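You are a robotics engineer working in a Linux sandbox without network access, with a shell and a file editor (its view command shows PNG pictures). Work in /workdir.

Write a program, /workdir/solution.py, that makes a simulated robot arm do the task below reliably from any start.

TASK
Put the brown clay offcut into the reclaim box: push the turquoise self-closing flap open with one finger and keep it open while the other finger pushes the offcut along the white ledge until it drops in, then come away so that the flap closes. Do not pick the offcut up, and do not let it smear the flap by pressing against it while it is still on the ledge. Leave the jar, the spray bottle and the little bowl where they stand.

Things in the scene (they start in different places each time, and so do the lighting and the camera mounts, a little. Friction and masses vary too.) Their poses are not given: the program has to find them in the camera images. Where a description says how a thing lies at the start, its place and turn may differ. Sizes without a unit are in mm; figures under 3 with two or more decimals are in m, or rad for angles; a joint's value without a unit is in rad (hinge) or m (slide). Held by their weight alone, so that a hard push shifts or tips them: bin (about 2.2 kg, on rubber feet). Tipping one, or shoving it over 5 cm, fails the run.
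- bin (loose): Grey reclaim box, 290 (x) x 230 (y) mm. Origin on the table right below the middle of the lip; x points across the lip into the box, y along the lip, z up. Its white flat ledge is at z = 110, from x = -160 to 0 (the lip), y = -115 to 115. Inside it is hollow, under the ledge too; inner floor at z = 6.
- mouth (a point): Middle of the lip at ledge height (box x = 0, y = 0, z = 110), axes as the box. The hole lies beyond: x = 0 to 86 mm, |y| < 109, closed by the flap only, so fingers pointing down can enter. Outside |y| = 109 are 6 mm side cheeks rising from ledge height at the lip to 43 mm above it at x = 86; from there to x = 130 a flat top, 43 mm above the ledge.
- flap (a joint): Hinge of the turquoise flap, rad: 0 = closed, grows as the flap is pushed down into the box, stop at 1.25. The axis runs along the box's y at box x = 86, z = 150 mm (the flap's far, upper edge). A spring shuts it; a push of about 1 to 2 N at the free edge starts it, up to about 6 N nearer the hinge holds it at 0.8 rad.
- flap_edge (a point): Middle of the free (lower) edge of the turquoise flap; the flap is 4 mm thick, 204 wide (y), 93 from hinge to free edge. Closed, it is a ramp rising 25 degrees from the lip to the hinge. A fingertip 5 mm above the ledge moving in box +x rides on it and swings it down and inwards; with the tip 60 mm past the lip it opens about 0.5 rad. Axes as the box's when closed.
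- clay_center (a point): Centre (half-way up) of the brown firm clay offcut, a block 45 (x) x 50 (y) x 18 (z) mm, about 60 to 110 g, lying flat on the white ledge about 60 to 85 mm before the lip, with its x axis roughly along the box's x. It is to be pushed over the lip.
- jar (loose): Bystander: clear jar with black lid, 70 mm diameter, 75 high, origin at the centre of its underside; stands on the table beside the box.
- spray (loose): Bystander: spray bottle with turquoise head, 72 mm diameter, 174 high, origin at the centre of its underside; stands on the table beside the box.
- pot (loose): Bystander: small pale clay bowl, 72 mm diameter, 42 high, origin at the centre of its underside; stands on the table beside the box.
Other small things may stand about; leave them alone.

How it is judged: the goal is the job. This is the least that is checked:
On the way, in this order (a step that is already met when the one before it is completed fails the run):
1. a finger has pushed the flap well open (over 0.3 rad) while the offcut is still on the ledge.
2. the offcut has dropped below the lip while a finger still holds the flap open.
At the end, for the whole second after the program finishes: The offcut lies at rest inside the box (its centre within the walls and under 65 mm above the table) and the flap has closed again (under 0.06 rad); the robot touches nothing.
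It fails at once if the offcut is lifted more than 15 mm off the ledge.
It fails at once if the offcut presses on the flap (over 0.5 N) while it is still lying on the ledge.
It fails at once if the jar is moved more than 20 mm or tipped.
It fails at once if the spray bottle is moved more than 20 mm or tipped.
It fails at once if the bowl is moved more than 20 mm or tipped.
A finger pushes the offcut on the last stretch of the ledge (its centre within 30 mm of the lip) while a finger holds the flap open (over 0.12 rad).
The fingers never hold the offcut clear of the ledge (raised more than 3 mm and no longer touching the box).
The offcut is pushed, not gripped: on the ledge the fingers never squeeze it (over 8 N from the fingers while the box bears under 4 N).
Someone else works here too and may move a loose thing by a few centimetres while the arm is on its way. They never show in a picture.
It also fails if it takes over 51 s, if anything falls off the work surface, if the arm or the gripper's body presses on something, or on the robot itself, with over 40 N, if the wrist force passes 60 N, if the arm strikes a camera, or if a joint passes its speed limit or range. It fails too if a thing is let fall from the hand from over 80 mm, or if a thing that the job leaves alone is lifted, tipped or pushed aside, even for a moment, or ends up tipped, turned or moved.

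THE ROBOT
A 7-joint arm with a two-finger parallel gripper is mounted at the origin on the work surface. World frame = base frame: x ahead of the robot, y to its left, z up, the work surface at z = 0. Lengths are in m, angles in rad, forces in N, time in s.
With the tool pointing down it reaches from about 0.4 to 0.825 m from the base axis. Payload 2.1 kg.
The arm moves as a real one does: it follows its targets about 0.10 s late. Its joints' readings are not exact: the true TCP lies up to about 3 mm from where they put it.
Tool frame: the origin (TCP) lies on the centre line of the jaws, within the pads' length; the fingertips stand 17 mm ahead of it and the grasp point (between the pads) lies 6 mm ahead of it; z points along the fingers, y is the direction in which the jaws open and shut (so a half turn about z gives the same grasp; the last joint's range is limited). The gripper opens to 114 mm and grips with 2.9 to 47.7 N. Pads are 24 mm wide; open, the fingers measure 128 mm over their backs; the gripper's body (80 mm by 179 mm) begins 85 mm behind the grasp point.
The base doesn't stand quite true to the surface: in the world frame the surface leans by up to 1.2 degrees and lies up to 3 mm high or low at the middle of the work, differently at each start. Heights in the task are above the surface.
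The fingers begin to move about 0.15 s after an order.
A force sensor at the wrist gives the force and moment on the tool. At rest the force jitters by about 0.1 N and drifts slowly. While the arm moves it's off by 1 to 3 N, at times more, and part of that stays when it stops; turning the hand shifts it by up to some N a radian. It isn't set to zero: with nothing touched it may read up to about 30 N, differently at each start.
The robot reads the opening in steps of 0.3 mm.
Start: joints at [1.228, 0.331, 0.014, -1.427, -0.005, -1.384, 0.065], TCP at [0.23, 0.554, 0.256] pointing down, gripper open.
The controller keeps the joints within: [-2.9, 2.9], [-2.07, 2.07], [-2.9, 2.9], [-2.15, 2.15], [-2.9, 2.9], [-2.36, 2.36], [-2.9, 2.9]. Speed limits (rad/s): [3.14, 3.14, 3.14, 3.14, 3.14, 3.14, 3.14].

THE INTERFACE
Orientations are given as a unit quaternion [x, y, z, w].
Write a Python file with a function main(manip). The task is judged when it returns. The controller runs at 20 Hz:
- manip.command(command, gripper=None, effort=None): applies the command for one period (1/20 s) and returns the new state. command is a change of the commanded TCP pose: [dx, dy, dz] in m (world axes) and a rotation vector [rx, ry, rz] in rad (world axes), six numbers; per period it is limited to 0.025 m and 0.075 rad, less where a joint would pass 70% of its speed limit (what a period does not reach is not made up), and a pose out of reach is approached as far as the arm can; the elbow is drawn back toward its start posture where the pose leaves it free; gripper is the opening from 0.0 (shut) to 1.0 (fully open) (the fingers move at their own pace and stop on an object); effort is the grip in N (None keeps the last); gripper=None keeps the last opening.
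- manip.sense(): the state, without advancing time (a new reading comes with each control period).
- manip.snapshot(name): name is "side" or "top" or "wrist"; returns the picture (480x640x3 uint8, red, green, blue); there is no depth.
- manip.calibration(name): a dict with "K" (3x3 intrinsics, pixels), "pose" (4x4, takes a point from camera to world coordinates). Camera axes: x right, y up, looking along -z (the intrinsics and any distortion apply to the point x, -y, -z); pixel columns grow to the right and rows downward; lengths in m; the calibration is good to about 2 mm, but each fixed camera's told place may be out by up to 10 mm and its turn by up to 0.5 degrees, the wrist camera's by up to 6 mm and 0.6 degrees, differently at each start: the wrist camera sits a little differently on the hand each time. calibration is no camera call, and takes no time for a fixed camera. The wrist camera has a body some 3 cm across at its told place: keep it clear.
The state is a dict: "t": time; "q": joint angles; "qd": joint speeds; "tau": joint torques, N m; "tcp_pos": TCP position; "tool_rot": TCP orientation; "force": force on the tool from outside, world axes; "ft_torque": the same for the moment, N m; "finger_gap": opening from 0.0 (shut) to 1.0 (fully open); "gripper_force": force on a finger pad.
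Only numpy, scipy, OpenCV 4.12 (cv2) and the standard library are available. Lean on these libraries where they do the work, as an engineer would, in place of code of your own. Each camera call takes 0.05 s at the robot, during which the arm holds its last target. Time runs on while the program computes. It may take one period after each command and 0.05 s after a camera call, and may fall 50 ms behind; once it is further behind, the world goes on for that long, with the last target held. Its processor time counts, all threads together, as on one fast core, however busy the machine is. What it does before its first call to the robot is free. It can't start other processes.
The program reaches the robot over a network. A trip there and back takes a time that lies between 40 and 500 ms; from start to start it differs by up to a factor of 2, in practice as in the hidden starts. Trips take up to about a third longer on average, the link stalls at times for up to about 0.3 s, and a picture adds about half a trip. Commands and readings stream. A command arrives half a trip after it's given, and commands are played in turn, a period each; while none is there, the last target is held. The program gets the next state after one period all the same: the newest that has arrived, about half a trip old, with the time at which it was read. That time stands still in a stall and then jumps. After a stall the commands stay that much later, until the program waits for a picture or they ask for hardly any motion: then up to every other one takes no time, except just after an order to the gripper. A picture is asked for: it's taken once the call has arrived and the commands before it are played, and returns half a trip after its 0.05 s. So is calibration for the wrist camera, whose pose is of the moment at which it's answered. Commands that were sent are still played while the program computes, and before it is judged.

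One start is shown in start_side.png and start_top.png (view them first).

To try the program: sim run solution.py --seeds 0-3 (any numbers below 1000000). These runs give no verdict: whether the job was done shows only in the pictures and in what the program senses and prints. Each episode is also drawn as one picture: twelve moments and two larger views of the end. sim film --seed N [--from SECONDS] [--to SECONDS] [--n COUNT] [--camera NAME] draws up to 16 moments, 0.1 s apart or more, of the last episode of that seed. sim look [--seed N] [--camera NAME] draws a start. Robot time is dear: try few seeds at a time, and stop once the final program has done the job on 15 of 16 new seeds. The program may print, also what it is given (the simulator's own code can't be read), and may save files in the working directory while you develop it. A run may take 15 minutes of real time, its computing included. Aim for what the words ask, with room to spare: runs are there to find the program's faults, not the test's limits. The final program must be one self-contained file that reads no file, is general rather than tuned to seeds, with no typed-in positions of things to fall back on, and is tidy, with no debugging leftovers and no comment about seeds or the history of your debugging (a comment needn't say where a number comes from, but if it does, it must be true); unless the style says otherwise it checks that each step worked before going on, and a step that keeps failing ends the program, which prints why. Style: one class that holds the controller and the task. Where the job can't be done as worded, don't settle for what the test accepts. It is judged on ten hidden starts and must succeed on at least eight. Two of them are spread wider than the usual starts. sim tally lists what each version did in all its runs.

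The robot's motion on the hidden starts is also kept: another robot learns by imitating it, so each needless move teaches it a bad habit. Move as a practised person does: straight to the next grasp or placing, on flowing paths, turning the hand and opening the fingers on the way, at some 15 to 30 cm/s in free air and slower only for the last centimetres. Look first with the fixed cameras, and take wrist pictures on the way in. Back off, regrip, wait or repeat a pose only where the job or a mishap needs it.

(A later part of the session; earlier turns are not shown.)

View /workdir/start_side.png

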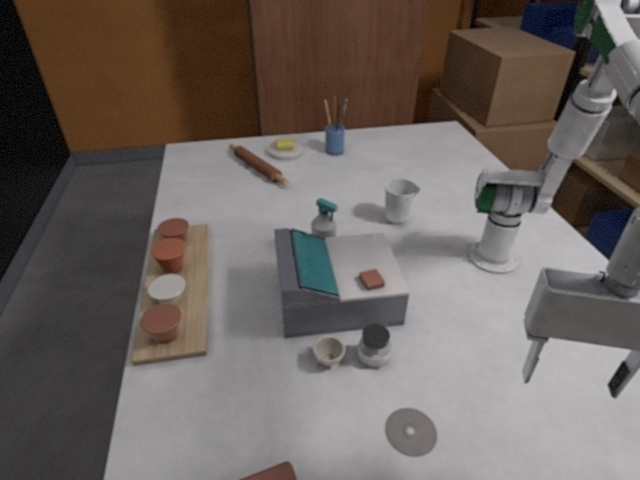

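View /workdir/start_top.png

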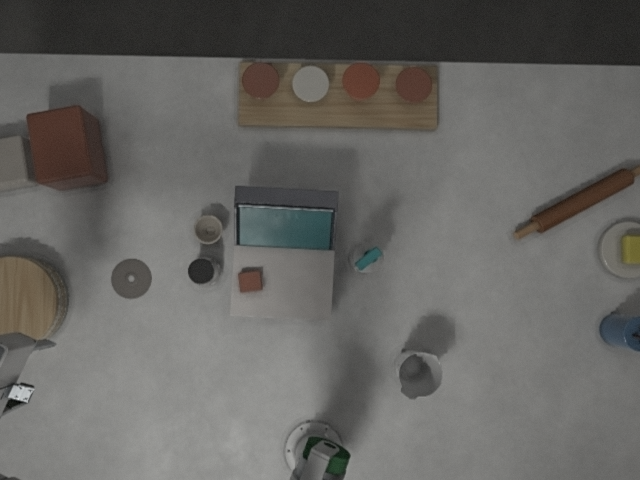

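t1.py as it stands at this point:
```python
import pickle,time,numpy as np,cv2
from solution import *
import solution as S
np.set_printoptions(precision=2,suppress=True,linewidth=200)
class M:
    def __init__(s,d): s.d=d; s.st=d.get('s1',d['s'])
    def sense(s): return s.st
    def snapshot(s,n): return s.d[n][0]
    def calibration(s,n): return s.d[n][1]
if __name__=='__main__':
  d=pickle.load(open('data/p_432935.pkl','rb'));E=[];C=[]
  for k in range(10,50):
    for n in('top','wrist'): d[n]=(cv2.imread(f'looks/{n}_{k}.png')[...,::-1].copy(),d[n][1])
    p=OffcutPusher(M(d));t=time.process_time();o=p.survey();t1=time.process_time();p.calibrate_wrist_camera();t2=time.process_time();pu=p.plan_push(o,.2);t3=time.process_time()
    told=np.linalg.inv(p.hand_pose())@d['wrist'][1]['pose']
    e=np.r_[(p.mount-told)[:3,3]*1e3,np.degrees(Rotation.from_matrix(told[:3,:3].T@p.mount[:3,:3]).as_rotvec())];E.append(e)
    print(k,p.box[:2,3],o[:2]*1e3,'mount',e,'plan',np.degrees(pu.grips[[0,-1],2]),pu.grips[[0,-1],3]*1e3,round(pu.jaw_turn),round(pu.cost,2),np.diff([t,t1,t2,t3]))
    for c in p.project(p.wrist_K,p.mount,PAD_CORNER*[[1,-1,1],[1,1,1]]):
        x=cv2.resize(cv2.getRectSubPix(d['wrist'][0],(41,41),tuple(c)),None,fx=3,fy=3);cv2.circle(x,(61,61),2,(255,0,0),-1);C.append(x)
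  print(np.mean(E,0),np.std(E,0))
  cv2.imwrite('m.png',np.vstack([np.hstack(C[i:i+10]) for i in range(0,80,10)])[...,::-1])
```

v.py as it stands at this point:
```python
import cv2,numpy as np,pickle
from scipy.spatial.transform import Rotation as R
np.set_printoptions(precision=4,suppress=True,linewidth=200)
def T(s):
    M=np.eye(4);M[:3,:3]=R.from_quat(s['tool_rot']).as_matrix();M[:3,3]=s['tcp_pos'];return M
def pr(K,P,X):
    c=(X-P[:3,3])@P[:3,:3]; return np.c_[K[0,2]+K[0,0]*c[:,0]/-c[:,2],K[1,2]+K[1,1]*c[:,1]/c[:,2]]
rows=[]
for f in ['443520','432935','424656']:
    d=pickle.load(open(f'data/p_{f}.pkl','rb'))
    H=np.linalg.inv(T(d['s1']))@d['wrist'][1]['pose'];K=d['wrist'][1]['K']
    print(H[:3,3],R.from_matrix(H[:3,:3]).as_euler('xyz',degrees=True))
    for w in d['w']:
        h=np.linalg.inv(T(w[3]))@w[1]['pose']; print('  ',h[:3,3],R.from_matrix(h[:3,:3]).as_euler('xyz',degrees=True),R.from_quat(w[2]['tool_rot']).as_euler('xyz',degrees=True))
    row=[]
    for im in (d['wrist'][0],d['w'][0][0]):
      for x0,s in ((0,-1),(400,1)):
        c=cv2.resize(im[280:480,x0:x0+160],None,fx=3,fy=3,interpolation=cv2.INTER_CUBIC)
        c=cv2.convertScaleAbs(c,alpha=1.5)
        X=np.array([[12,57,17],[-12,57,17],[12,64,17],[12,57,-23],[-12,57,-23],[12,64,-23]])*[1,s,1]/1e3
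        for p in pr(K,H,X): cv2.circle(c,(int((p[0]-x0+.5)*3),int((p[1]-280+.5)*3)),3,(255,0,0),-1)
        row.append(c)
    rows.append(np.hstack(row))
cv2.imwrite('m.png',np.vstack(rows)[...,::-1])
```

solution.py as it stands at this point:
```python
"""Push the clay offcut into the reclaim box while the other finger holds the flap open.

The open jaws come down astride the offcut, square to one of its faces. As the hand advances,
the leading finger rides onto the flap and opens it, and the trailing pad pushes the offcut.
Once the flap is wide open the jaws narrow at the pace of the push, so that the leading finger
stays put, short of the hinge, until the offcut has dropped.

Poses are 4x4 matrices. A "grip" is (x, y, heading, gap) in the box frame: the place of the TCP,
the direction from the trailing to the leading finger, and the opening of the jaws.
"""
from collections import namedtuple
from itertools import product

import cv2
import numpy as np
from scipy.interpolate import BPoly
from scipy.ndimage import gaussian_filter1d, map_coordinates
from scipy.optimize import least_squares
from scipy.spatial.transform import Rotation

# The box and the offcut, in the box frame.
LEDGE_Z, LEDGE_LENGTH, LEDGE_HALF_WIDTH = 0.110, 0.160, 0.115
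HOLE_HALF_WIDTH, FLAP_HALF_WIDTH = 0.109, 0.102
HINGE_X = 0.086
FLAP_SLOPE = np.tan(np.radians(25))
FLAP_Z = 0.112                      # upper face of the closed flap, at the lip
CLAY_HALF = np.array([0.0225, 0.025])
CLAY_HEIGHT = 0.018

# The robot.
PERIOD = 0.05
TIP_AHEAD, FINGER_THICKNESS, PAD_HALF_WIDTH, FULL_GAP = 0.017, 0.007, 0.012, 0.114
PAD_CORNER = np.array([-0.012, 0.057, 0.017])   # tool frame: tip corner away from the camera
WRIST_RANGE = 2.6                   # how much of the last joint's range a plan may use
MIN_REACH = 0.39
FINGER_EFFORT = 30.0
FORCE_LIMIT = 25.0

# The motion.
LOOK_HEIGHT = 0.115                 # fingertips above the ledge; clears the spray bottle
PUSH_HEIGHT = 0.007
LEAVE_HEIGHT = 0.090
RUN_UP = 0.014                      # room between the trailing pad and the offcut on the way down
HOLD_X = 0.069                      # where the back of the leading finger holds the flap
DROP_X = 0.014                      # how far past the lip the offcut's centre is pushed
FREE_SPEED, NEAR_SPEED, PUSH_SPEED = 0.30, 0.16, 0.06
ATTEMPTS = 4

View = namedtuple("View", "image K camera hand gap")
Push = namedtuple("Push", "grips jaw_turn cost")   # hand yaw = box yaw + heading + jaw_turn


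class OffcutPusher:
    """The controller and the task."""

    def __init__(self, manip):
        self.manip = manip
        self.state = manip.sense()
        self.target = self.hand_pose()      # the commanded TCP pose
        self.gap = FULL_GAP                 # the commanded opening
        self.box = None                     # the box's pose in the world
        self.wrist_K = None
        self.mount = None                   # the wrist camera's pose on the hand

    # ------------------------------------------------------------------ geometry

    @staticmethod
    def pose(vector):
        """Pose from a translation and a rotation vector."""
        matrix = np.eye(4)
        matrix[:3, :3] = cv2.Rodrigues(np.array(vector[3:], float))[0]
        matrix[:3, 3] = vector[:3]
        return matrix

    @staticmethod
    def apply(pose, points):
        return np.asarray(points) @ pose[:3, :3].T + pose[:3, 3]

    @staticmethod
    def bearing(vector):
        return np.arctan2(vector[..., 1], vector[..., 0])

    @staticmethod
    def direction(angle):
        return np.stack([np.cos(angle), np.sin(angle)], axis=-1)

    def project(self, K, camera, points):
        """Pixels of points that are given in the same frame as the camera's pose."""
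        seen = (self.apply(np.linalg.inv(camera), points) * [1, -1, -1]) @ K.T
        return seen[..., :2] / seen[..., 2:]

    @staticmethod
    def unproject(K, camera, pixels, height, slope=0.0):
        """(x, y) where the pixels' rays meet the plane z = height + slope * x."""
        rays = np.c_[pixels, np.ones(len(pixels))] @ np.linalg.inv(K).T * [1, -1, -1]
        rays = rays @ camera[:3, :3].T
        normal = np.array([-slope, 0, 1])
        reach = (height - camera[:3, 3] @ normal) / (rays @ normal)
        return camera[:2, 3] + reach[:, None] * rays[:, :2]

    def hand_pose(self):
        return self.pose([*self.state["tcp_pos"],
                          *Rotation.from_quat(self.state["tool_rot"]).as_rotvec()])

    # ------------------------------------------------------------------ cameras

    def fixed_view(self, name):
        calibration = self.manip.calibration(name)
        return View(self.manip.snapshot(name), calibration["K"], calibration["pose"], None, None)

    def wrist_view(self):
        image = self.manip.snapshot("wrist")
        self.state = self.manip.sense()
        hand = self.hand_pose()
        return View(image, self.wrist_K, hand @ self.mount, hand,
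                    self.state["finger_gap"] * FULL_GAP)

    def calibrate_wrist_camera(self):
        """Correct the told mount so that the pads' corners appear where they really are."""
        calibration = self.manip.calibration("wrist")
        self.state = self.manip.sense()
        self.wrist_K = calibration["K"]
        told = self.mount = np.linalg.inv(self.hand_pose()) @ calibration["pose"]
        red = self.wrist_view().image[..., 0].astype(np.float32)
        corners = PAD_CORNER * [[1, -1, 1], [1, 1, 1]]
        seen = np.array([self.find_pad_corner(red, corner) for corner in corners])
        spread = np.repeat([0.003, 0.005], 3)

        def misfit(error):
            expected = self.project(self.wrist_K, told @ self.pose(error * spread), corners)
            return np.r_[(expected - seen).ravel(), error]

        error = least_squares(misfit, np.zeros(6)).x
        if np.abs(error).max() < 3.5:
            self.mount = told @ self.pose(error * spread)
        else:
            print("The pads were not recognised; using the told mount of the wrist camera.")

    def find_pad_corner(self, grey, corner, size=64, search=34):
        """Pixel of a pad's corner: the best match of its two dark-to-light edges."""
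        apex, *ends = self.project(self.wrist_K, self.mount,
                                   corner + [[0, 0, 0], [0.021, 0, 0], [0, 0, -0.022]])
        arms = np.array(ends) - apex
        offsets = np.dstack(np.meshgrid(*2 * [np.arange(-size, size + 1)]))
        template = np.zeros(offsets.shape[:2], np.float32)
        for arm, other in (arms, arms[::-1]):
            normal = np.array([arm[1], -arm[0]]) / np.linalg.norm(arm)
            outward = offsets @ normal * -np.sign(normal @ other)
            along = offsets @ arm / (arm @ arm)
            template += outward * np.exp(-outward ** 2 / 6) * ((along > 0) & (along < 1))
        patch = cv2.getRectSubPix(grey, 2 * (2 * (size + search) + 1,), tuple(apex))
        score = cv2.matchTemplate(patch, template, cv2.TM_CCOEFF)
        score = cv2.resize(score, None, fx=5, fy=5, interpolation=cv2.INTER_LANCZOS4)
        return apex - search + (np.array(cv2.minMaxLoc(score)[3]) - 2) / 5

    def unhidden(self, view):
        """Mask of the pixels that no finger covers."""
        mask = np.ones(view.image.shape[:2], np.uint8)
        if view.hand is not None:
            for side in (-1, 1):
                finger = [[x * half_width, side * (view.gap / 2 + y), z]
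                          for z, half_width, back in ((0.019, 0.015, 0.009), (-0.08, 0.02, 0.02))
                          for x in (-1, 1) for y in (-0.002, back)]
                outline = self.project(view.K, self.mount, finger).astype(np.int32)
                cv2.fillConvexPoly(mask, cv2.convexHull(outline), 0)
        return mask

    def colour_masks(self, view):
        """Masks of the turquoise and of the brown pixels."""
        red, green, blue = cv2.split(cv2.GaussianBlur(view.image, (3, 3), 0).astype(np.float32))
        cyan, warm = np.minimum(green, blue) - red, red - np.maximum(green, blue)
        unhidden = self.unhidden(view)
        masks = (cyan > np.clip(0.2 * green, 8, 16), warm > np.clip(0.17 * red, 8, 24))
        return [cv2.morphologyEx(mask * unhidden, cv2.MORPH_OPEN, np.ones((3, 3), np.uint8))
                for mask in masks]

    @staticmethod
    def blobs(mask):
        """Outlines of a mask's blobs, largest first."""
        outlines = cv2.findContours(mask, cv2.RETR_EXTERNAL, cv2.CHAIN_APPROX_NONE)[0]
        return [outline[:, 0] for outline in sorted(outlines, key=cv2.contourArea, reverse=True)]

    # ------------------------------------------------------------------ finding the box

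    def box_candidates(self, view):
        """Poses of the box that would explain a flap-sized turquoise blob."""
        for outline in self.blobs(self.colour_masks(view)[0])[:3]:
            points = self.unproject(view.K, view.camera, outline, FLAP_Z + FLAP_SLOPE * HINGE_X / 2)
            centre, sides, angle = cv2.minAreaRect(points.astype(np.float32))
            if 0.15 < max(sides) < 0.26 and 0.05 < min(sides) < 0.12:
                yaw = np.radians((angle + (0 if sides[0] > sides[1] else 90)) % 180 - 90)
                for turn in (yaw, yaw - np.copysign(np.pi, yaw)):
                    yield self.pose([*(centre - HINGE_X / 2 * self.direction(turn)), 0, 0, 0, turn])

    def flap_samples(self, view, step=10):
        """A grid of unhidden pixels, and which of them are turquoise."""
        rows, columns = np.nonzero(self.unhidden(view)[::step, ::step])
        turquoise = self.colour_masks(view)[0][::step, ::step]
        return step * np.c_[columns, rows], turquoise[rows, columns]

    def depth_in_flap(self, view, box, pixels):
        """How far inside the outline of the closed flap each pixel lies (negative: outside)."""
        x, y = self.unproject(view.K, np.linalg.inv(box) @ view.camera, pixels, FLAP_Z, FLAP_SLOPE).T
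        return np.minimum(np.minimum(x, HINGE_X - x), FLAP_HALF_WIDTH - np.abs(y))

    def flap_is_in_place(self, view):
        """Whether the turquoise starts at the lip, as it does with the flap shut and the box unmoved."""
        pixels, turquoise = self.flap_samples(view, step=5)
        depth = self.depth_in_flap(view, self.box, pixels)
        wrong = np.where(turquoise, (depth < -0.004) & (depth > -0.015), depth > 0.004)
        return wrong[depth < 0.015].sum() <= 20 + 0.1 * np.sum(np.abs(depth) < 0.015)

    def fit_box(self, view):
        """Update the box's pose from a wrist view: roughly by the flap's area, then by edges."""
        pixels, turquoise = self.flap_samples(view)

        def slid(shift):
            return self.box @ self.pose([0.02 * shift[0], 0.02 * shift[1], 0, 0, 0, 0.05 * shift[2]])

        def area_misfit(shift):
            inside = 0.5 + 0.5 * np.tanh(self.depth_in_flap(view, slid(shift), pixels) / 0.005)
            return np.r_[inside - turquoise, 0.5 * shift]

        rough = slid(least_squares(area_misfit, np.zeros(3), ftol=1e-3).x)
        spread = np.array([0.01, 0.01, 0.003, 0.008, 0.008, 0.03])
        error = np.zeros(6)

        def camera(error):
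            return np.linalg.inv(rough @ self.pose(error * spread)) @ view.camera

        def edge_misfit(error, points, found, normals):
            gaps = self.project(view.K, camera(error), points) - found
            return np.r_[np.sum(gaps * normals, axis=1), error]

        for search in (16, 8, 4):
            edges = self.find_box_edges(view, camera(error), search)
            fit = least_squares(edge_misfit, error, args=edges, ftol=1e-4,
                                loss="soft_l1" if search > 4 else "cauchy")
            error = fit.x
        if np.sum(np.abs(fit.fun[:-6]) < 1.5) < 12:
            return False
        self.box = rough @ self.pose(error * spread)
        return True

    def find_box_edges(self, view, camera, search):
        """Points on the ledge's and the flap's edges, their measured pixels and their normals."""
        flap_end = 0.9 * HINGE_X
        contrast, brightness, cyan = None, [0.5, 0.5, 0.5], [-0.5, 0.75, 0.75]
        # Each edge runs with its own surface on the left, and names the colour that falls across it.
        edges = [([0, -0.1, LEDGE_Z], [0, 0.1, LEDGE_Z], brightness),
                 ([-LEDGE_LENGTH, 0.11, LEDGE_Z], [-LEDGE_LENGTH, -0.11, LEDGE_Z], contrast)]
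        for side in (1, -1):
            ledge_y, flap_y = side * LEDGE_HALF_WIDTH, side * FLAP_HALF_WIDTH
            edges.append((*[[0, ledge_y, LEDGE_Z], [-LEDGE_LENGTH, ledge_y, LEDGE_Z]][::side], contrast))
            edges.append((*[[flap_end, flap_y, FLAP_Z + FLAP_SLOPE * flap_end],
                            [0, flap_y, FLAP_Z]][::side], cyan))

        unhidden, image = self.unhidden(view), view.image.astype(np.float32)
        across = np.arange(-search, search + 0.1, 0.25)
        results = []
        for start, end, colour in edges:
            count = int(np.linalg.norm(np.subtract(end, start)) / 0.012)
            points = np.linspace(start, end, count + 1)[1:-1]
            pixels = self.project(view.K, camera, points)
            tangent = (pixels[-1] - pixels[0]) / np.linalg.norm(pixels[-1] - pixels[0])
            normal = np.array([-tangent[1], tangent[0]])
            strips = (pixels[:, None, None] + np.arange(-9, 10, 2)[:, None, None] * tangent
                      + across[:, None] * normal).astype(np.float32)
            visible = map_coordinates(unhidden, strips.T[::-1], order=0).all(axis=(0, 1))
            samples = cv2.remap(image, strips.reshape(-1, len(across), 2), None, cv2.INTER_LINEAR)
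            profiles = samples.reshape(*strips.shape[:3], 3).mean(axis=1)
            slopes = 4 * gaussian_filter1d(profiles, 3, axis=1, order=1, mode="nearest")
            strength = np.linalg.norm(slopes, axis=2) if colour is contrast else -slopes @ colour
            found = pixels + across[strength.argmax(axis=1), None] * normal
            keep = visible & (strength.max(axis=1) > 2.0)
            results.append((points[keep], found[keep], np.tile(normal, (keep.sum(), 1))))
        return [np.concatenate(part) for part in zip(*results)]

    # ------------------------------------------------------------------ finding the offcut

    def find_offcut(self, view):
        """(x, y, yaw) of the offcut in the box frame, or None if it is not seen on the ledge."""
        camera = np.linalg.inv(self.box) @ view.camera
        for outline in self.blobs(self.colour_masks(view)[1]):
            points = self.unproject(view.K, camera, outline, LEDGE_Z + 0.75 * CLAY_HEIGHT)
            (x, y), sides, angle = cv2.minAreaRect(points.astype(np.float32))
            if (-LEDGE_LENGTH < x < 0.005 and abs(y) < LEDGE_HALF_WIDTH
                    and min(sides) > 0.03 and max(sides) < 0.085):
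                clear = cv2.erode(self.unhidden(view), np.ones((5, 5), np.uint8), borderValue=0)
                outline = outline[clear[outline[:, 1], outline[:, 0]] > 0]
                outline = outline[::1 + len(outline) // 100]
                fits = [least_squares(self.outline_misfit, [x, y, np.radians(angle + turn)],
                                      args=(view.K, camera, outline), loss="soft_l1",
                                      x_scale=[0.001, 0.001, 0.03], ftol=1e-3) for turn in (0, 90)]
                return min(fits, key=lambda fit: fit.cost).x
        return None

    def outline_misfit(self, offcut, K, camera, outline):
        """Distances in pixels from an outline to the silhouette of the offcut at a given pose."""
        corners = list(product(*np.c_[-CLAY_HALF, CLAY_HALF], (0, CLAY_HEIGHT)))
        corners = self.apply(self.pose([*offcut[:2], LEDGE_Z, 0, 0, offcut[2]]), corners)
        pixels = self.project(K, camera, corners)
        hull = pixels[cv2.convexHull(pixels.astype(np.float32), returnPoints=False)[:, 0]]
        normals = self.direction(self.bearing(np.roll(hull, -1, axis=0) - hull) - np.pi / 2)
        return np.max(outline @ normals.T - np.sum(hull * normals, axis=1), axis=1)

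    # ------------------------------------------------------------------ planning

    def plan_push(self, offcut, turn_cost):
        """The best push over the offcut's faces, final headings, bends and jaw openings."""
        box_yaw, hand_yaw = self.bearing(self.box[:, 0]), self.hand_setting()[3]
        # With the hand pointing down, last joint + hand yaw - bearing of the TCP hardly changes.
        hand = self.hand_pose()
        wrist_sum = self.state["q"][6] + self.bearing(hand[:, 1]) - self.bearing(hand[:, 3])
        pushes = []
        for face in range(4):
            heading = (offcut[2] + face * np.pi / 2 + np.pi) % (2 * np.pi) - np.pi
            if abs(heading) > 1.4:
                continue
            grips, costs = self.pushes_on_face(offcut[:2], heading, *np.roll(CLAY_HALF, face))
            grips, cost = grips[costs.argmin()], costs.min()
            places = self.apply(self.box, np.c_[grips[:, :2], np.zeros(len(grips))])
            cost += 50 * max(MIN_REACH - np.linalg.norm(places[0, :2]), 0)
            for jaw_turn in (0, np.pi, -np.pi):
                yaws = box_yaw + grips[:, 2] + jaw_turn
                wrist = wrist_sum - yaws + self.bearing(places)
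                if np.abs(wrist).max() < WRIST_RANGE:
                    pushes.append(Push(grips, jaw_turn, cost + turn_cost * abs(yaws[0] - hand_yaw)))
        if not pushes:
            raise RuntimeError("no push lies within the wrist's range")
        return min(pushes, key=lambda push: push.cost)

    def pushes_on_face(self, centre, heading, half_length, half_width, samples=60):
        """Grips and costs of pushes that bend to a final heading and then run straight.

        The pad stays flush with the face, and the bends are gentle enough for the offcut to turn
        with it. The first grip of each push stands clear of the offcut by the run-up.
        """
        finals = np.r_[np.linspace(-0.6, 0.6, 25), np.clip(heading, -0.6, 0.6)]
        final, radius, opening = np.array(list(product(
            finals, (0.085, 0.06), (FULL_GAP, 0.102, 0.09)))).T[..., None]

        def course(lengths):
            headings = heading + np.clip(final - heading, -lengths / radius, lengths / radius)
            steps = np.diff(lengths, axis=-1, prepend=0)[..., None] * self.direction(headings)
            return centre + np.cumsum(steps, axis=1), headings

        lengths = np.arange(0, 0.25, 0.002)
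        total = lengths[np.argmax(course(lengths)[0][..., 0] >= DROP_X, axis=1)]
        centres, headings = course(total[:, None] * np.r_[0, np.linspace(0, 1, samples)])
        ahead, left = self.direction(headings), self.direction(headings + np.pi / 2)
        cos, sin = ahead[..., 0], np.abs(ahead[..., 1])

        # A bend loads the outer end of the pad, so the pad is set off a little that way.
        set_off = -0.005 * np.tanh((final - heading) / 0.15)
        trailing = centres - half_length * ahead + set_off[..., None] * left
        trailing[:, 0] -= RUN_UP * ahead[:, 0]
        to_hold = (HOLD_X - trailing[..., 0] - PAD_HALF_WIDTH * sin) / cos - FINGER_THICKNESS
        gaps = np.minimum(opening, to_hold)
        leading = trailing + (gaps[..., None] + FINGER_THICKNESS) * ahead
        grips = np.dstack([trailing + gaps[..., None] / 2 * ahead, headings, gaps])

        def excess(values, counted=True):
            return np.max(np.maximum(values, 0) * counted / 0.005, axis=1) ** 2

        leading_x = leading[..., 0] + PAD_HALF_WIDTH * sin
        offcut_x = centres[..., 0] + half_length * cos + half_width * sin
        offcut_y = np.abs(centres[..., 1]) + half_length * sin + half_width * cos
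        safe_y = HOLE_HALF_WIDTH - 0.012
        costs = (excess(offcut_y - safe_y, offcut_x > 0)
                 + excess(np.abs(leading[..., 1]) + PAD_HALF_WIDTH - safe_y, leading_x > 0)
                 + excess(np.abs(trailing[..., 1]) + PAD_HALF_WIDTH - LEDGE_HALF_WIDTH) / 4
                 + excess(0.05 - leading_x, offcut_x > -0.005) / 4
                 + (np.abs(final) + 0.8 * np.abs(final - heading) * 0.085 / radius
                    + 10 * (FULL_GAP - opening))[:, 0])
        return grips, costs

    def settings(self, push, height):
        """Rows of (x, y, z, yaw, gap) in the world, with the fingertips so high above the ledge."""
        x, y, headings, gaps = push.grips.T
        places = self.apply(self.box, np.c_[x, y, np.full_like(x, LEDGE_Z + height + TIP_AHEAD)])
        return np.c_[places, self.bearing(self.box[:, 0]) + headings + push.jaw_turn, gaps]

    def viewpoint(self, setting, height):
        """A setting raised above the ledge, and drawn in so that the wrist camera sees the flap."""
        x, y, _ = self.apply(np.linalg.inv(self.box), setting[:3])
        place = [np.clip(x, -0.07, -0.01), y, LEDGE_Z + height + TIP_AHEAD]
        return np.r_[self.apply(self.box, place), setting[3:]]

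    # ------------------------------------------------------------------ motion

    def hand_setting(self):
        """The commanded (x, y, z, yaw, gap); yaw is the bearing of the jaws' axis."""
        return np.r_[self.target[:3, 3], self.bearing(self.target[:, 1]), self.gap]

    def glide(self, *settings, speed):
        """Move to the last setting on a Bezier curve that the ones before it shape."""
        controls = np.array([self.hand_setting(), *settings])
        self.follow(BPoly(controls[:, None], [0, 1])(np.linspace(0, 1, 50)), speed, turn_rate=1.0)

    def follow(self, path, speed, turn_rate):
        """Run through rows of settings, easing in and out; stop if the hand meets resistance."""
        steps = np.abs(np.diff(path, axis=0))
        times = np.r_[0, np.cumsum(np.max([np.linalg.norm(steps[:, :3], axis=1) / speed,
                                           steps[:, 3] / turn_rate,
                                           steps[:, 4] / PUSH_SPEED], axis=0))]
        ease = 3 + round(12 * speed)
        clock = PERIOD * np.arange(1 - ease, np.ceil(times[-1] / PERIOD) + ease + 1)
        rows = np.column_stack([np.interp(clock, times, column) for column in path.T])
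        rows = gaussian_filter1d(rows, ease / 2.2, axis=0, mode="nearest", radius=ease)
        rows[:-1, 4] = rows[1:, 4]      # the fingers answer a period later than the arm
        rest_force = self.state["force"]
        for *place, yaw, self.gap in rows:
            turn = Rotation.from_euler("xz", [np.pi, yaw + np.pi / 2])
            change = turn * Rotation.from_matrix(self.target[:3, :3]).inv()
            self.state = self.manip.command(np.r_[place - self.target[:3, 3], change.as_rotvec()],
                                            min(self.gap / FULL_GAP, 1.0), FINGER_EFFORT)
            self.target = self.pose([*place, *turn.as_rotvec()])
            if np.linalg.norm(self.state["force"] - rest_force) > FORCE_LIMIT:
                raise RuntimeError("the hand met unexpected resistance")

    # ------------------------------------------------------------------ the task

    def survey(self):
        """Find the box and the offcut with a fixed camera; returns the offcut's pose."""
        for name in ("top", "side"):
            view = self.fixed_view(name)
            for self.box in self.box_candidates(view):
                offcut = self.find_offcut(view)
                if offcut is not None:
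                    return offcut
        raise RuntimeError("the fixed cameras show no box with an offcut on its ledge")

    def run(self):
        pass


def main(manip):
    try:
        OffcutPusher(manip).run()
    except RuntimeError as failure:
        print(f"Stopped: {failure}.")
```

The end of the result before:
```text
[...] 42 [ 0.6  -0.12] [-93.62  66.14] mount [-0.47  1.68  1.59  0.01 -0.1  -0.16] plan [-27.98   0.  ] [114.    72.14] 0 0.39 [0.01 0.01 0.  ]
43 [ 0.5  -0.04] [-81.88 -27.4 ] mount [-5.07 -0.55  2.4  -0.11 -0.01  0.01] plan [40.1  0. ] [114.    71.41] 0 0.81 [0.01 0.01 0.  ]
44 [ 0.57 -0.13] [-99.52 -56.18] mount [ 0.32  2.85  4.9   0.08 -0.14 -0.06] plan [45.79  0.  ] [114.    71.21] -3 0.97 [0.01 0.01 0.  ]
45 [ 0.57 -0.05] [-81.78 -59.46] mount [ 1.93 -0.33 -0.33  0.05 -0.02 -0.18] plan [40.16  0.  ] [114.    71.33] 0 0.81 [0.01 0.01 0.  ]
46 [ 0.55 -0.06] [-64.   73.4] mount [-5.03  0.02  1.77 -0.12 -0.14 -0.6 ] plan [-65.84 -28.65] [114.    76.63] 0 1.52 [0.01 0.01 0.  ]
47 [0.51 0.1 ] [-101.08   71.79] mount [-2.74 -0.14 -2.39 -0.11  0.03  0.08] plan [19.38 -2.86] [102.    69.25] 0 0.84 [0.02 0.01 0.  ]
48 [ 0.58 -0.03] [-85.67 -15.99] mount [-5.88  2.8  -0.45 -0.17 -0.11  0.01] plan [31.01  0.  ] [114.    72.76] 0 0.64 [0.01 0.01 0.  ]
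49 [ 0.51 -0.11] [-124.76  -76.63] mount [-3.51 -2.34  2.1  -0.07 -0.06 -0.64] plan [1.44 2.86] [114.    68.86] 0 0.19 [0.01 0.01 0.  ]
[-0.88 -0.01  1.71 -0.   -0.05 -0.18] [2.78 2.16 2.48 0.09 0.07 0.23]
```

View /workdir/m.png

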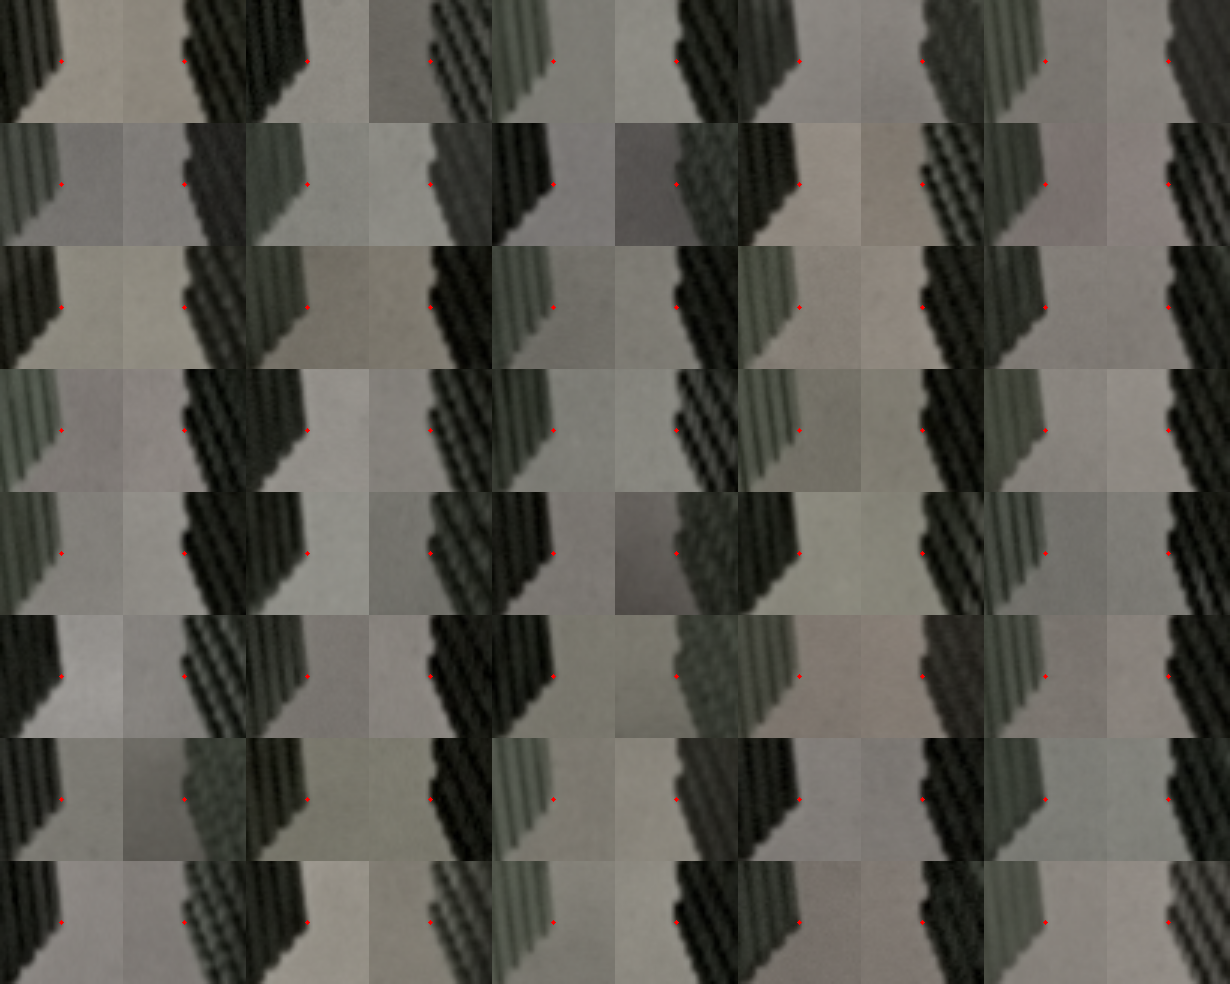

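```bash
cd /workdir; python3 - <<'E'
s=open('solution.py').read()
s=s.replace("[-0.012, 0.057, 0.017])  ","[-0.0114, 0.057, 0.0155])")
s=s.replace('''        return np.max(outline @ normals.T - np.sum(hull * normals, axis=1), axis=1)
''','''        distances = np.max(outline @ normals.T - np.sum(hull * normals, axis=1), axis=1)
        return distances - np.clip(distances.mean(), -2, 2)     # blur fattens or thins the mask
''')
open('solution.py','w').write(s)
E
python3 t1.py | cut -c1-120 | sed -n '1,18p;41p'
cat > t2.py <<'E'
from t1 import *
def draw(p,v,o):
    im=v.image.copy(); cam=np.linalg.inv(p.box)@v.camera
    for m,c in zip([p.unhidden(v),*p.colour_masks(v)],[(255,255,0),(0,0,255),(0,255,0)]): cv2.drawContours(im,cv2.findContours(m,1,1)[0],-1,c,1)
    P,F,N=p.find_box_edges(v,cam,4); Q=p.project(v.K,cam,P)
    for q,f in zip(Q,F):
        cv2.circle(im,tuple(np.round(q).astype(int)),2,(255,0,0),-1); cv2.line(im,tuple(np.round(q).astype(int)),tuple(np.round(q+10*(f-q)).astype(int)),(255,255,255))
    if o is not None:
        X=p.apply(p.pose([*o[:2],.128,0,0,o[2]]),np.array([[1,1,0],[1,-1,0],[-1,-1,0],[-1,1,0]])*[.0225,.025,0]);cv2.polylines(im,[p.project(v.K,cam,X).round().astype(np.int32)],True,(255,255,255))
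    return im
if __name__=='__main__':
  rows=[]
  for f,z in zip(['443520','432935','424656'],(113.6,110.1,108.5)):
    d=pickle.load(open(f'data/p_{f}.pkl','rb'));m=M(d);p=OffcutPusher(m);o=p.survey();p.calibrate_wrist_camera();b0=p.box;print(f,b0[:3,3]*1e3,o*[1e3,1e3,57.3]);row=[]
    for w in d['w']:
        p.box=b0;m.st=w[2];d['wrist']=w;v=p.wrist_view();t=time.process_time();ok=p.fit_box(v);o=p.find_offcut(v);t=time.process_time()-t
        tip=d['w'][4][2]['tcp_pos'].copy();tip[2]=z/1e3
        tips=tip+np.outer([-.06,.06],p.box[:3,0])
        print(ok,p.flap_is_in_place(v),p.apply(p.box,[0,0,.11])*1e3,Rotation.from_matrix(p.box[:3,:3]).as_euler('xyz',degrees=True),None if o is None else o*[1e3,1e3,57.3],'touch',p.apply(np.linalg.inv(p.box),tips)[:,2]*1e3-110,round(t,3))
        row.append(draw(p,v,o))
    rows.append(np.hstack([row[i] for i in (0,3,5)]))
  cv2.imwrite('m.png',np.vstack(rows)[...,::-1])
E
python3 t2.py
```

View /workdir/m.png

```text
10 [ 0.57 -0.03] [-105.85   -5.41] mount [ 2.98  3.24 -2.49  0.05 -0.15 -0.3 ] plan [-44.5   0. ] [114.    68.48] 0 0.74
11 [0.52 0.  ] [-75.79 -10.6 ] mount [ 4.06 -2.34 -2.1   0.08  0.06 -0.2 ] plan [12.51  0.  ] [114.    70.42] 0 0.25 [0.
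12 [0.6  0.18] [-97.6   15.48] mount [-2.4   0.15  3.82 -0.01 -0.05 -0.09] plan [35.99  0.  ] [114.    69.35] 0 0.68 [0.
13 [0.61 0.12] [-69.98  39.91] mount [-0.38 -3.42  2.24  0.02  0.06 -0.24] plan [-28.01   0.  ] [114.    70.03] 0 0.43 [
14 [0.6  0.01] [-98.22  74.01] mount [ 1.85 -1.5   1.08  0.07  0.01 -0.19] plan [-17.65   0.  ] [114.    71.59] 0 0.3 [0
15 [0.57 0.06] [-112.56   54.86] mount [-0.71  4.65  3.64  0.03 -0.17  0.09] plan [-50.59   0.  ] [114.    72.52] 0 0.85
16 [ 0.55 -0.12] [-117.6    -8.29] mount [ 2.87  0.33  2.74  0.12 -0.01  0.04] plan [-24.35   0.  ] [114.    71.58] 0 0.
17 [ 0.54 -0.13] [-73.81 -65.4 ] mount [-3.52  0.27  3.45 -0.05 -0.01  0.15] plan [43.53  0.  ] [114.    70.13] 0 0.82 [
18 [0.48 0.13] [-90.22  47.17] mount [ 2.6  -1.3   3.92  0.13 -0.01 -0.17] plan [19.45  0.  ] [114.    69.22] 0 0.37 [0.
19 [0.56 0.16] [-77.63  24.61] mount [ 0.82  2.41 -0.01  0.02 -0.03  0.25] plan [-28.57   0.  ] [114.    72.27] 0 0.46 [
20 [ 0.57 -0.05] [-92.01 -10.56] mount [-0.45 -0.57  2.28  0.02 -0.08 -0.43] plan [-0.46  0.  ] [114.    71.01] 0 0.09 [
21 [0.51 0.1 ] [-84.95 -28.46] mount [-2.05 -0.94  1.19 -0.04 -0.02 -0.22] plan [41.12  0.  ] [114.    70.34] 0 0.76 [0.
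22 [ 0.58 -0.04] [-85.52 -17.21] mount [ 1.68 -1.24 -1.94  0.02 -0.03 -0.45] plan [-20.65   0.  ] [114.    71.13] 0 0.32
23 [0.64 0.11] [-117.41  -58.17] mount [ 1.08 -1.14  4.44  0.09  0.01 -0.03] plan [-14.27   0.  ] [114.   70.1] 0 0.21 [
24 [ 0.53 -0.15] [-72.16 -64.29] mount [-4.61  3.81 -1.81 -0.16 -0.18 -0.27] plan [36.23  0.  ] [114.    72.52] 0 0.71 [
25 [ 0.59 -0.1 ] [-114.6     3.22] mount [ 1.93  3.21  0.54  0.06 -0.16 -0.24] plan [-25.42   0.  ] [114.    72.72] 0 0.
26 [ 0.63 -0.13] [-115.56  -42.6 ] mount [ 3.94  0.91  1.85  0.14 -0.04 -0.04] plan [-6.77  0.  ] [114.    72.57] 0 0.17
27 [0.57 0.01] [-114.58   38.19] mount [-0.81 -4.   -2.08 -0.05  0.08 -0.36] plan [-3.21  0.  ] [114.    69.08] 0 0.09 [
[-0.27  0.    0.32 -0.   -0.04 -0.17] [2.78 2.17 2.47 0.08 0.07 0.23]
443520 [512.96  22.31   0.  ] [-68.38 -68.59 112.26]
True True [521.55   9.69 111.93] [-0.03 -0.02 13.5 ] [-68.   -69.76 112.67] touch [1.75 1.75] 0.039
True True [519.95   9.9  112.08] [-0.01  0.   13.33] [-68.09 -69.75 112.84] touch [1.53 1.53] 0.036
True True [519.61  10.34 110.89] [-0.06  0.13 13.4 ] [-68.19 -69.57 112.68] touch [2.59 2.59] 0.038
True True [519.99  11.63 111.71] [ 0.13 -0.05 13.36] None touch [1.81 1.81] 0.03
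True True [519.86  11.8  112.33] [ 0.17 -0.07 13.38] None touch [1.17 1.17] 0.032
True True [520.43  10.59 110.54] [ 0.03 -0.02 13.18] None touch [3.04 3.04] 0.03
432935 [558.71   6.71   0.  ] [-93.9   20.2   22.77]
True True [551.47   5.92 109.78] [  0.25  -0.03 -11.39] [-93.61  21.07  21.56] touch [0.6 0.6] 0.031
True True [550.45   5.98 109.81] [  0.49  -0.   -11.47] [-93.64  21.11  21.6 ] touch [0.8 0.8] 0.035
True True [550.1    6.29 109.44] [  0.19  -0.03 -11.42] [-93.62  21.47  21.44] touch [0.89 0.89] 0.038
True True [549.65   5.57 109.28] [  0.86  -0.25 -11.48] [-93.68  22.03  21.86] touch [1.98 1.98] 0.035
True True [549.93   6.13 109.28] [ -0.01  -0.01 -11.73] [-94.03  20.74  22.11] touch [0.81 0.81] 0.041
True True [549.6    5.21 110.07] [  0.99  -0.52 -11.53] [-93.32  22.32  21.72] touch [1.66 1.66] 0.037
424656 [538.01   7.47   0.  ] [-100.24   52.13  136.21]
True True [539.13  12.88 107.61] [-0.04 -0.05  2.61] [-98.47  55.54 134.37] touch [0.91 0.91] 0.03
True True [538.14  13.24 107.79] [-0.01 -0.04  2.46] [-98.53  55.55 134.34] touch [0.77 0.77] 0.03
True True [538.13  13.35 106.64] [ 0.01 -0.04  2.43] [-98.44  55.6  134.48] touch [1.92 1.92] 0.031
True True [541.01   8.02  97.6 ] [0.08 5.27 2.54] None touch [3.36 3.36] 0.028
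True True [540.05   9.62 101.65] [0.12 2.96 2.52] None touch [2.76 2.76] 0.03
True True [537.47  12.52 109.2 ] [ 0.09 -1.38  2.42] None touch [1.3 1.3] 0.025
```

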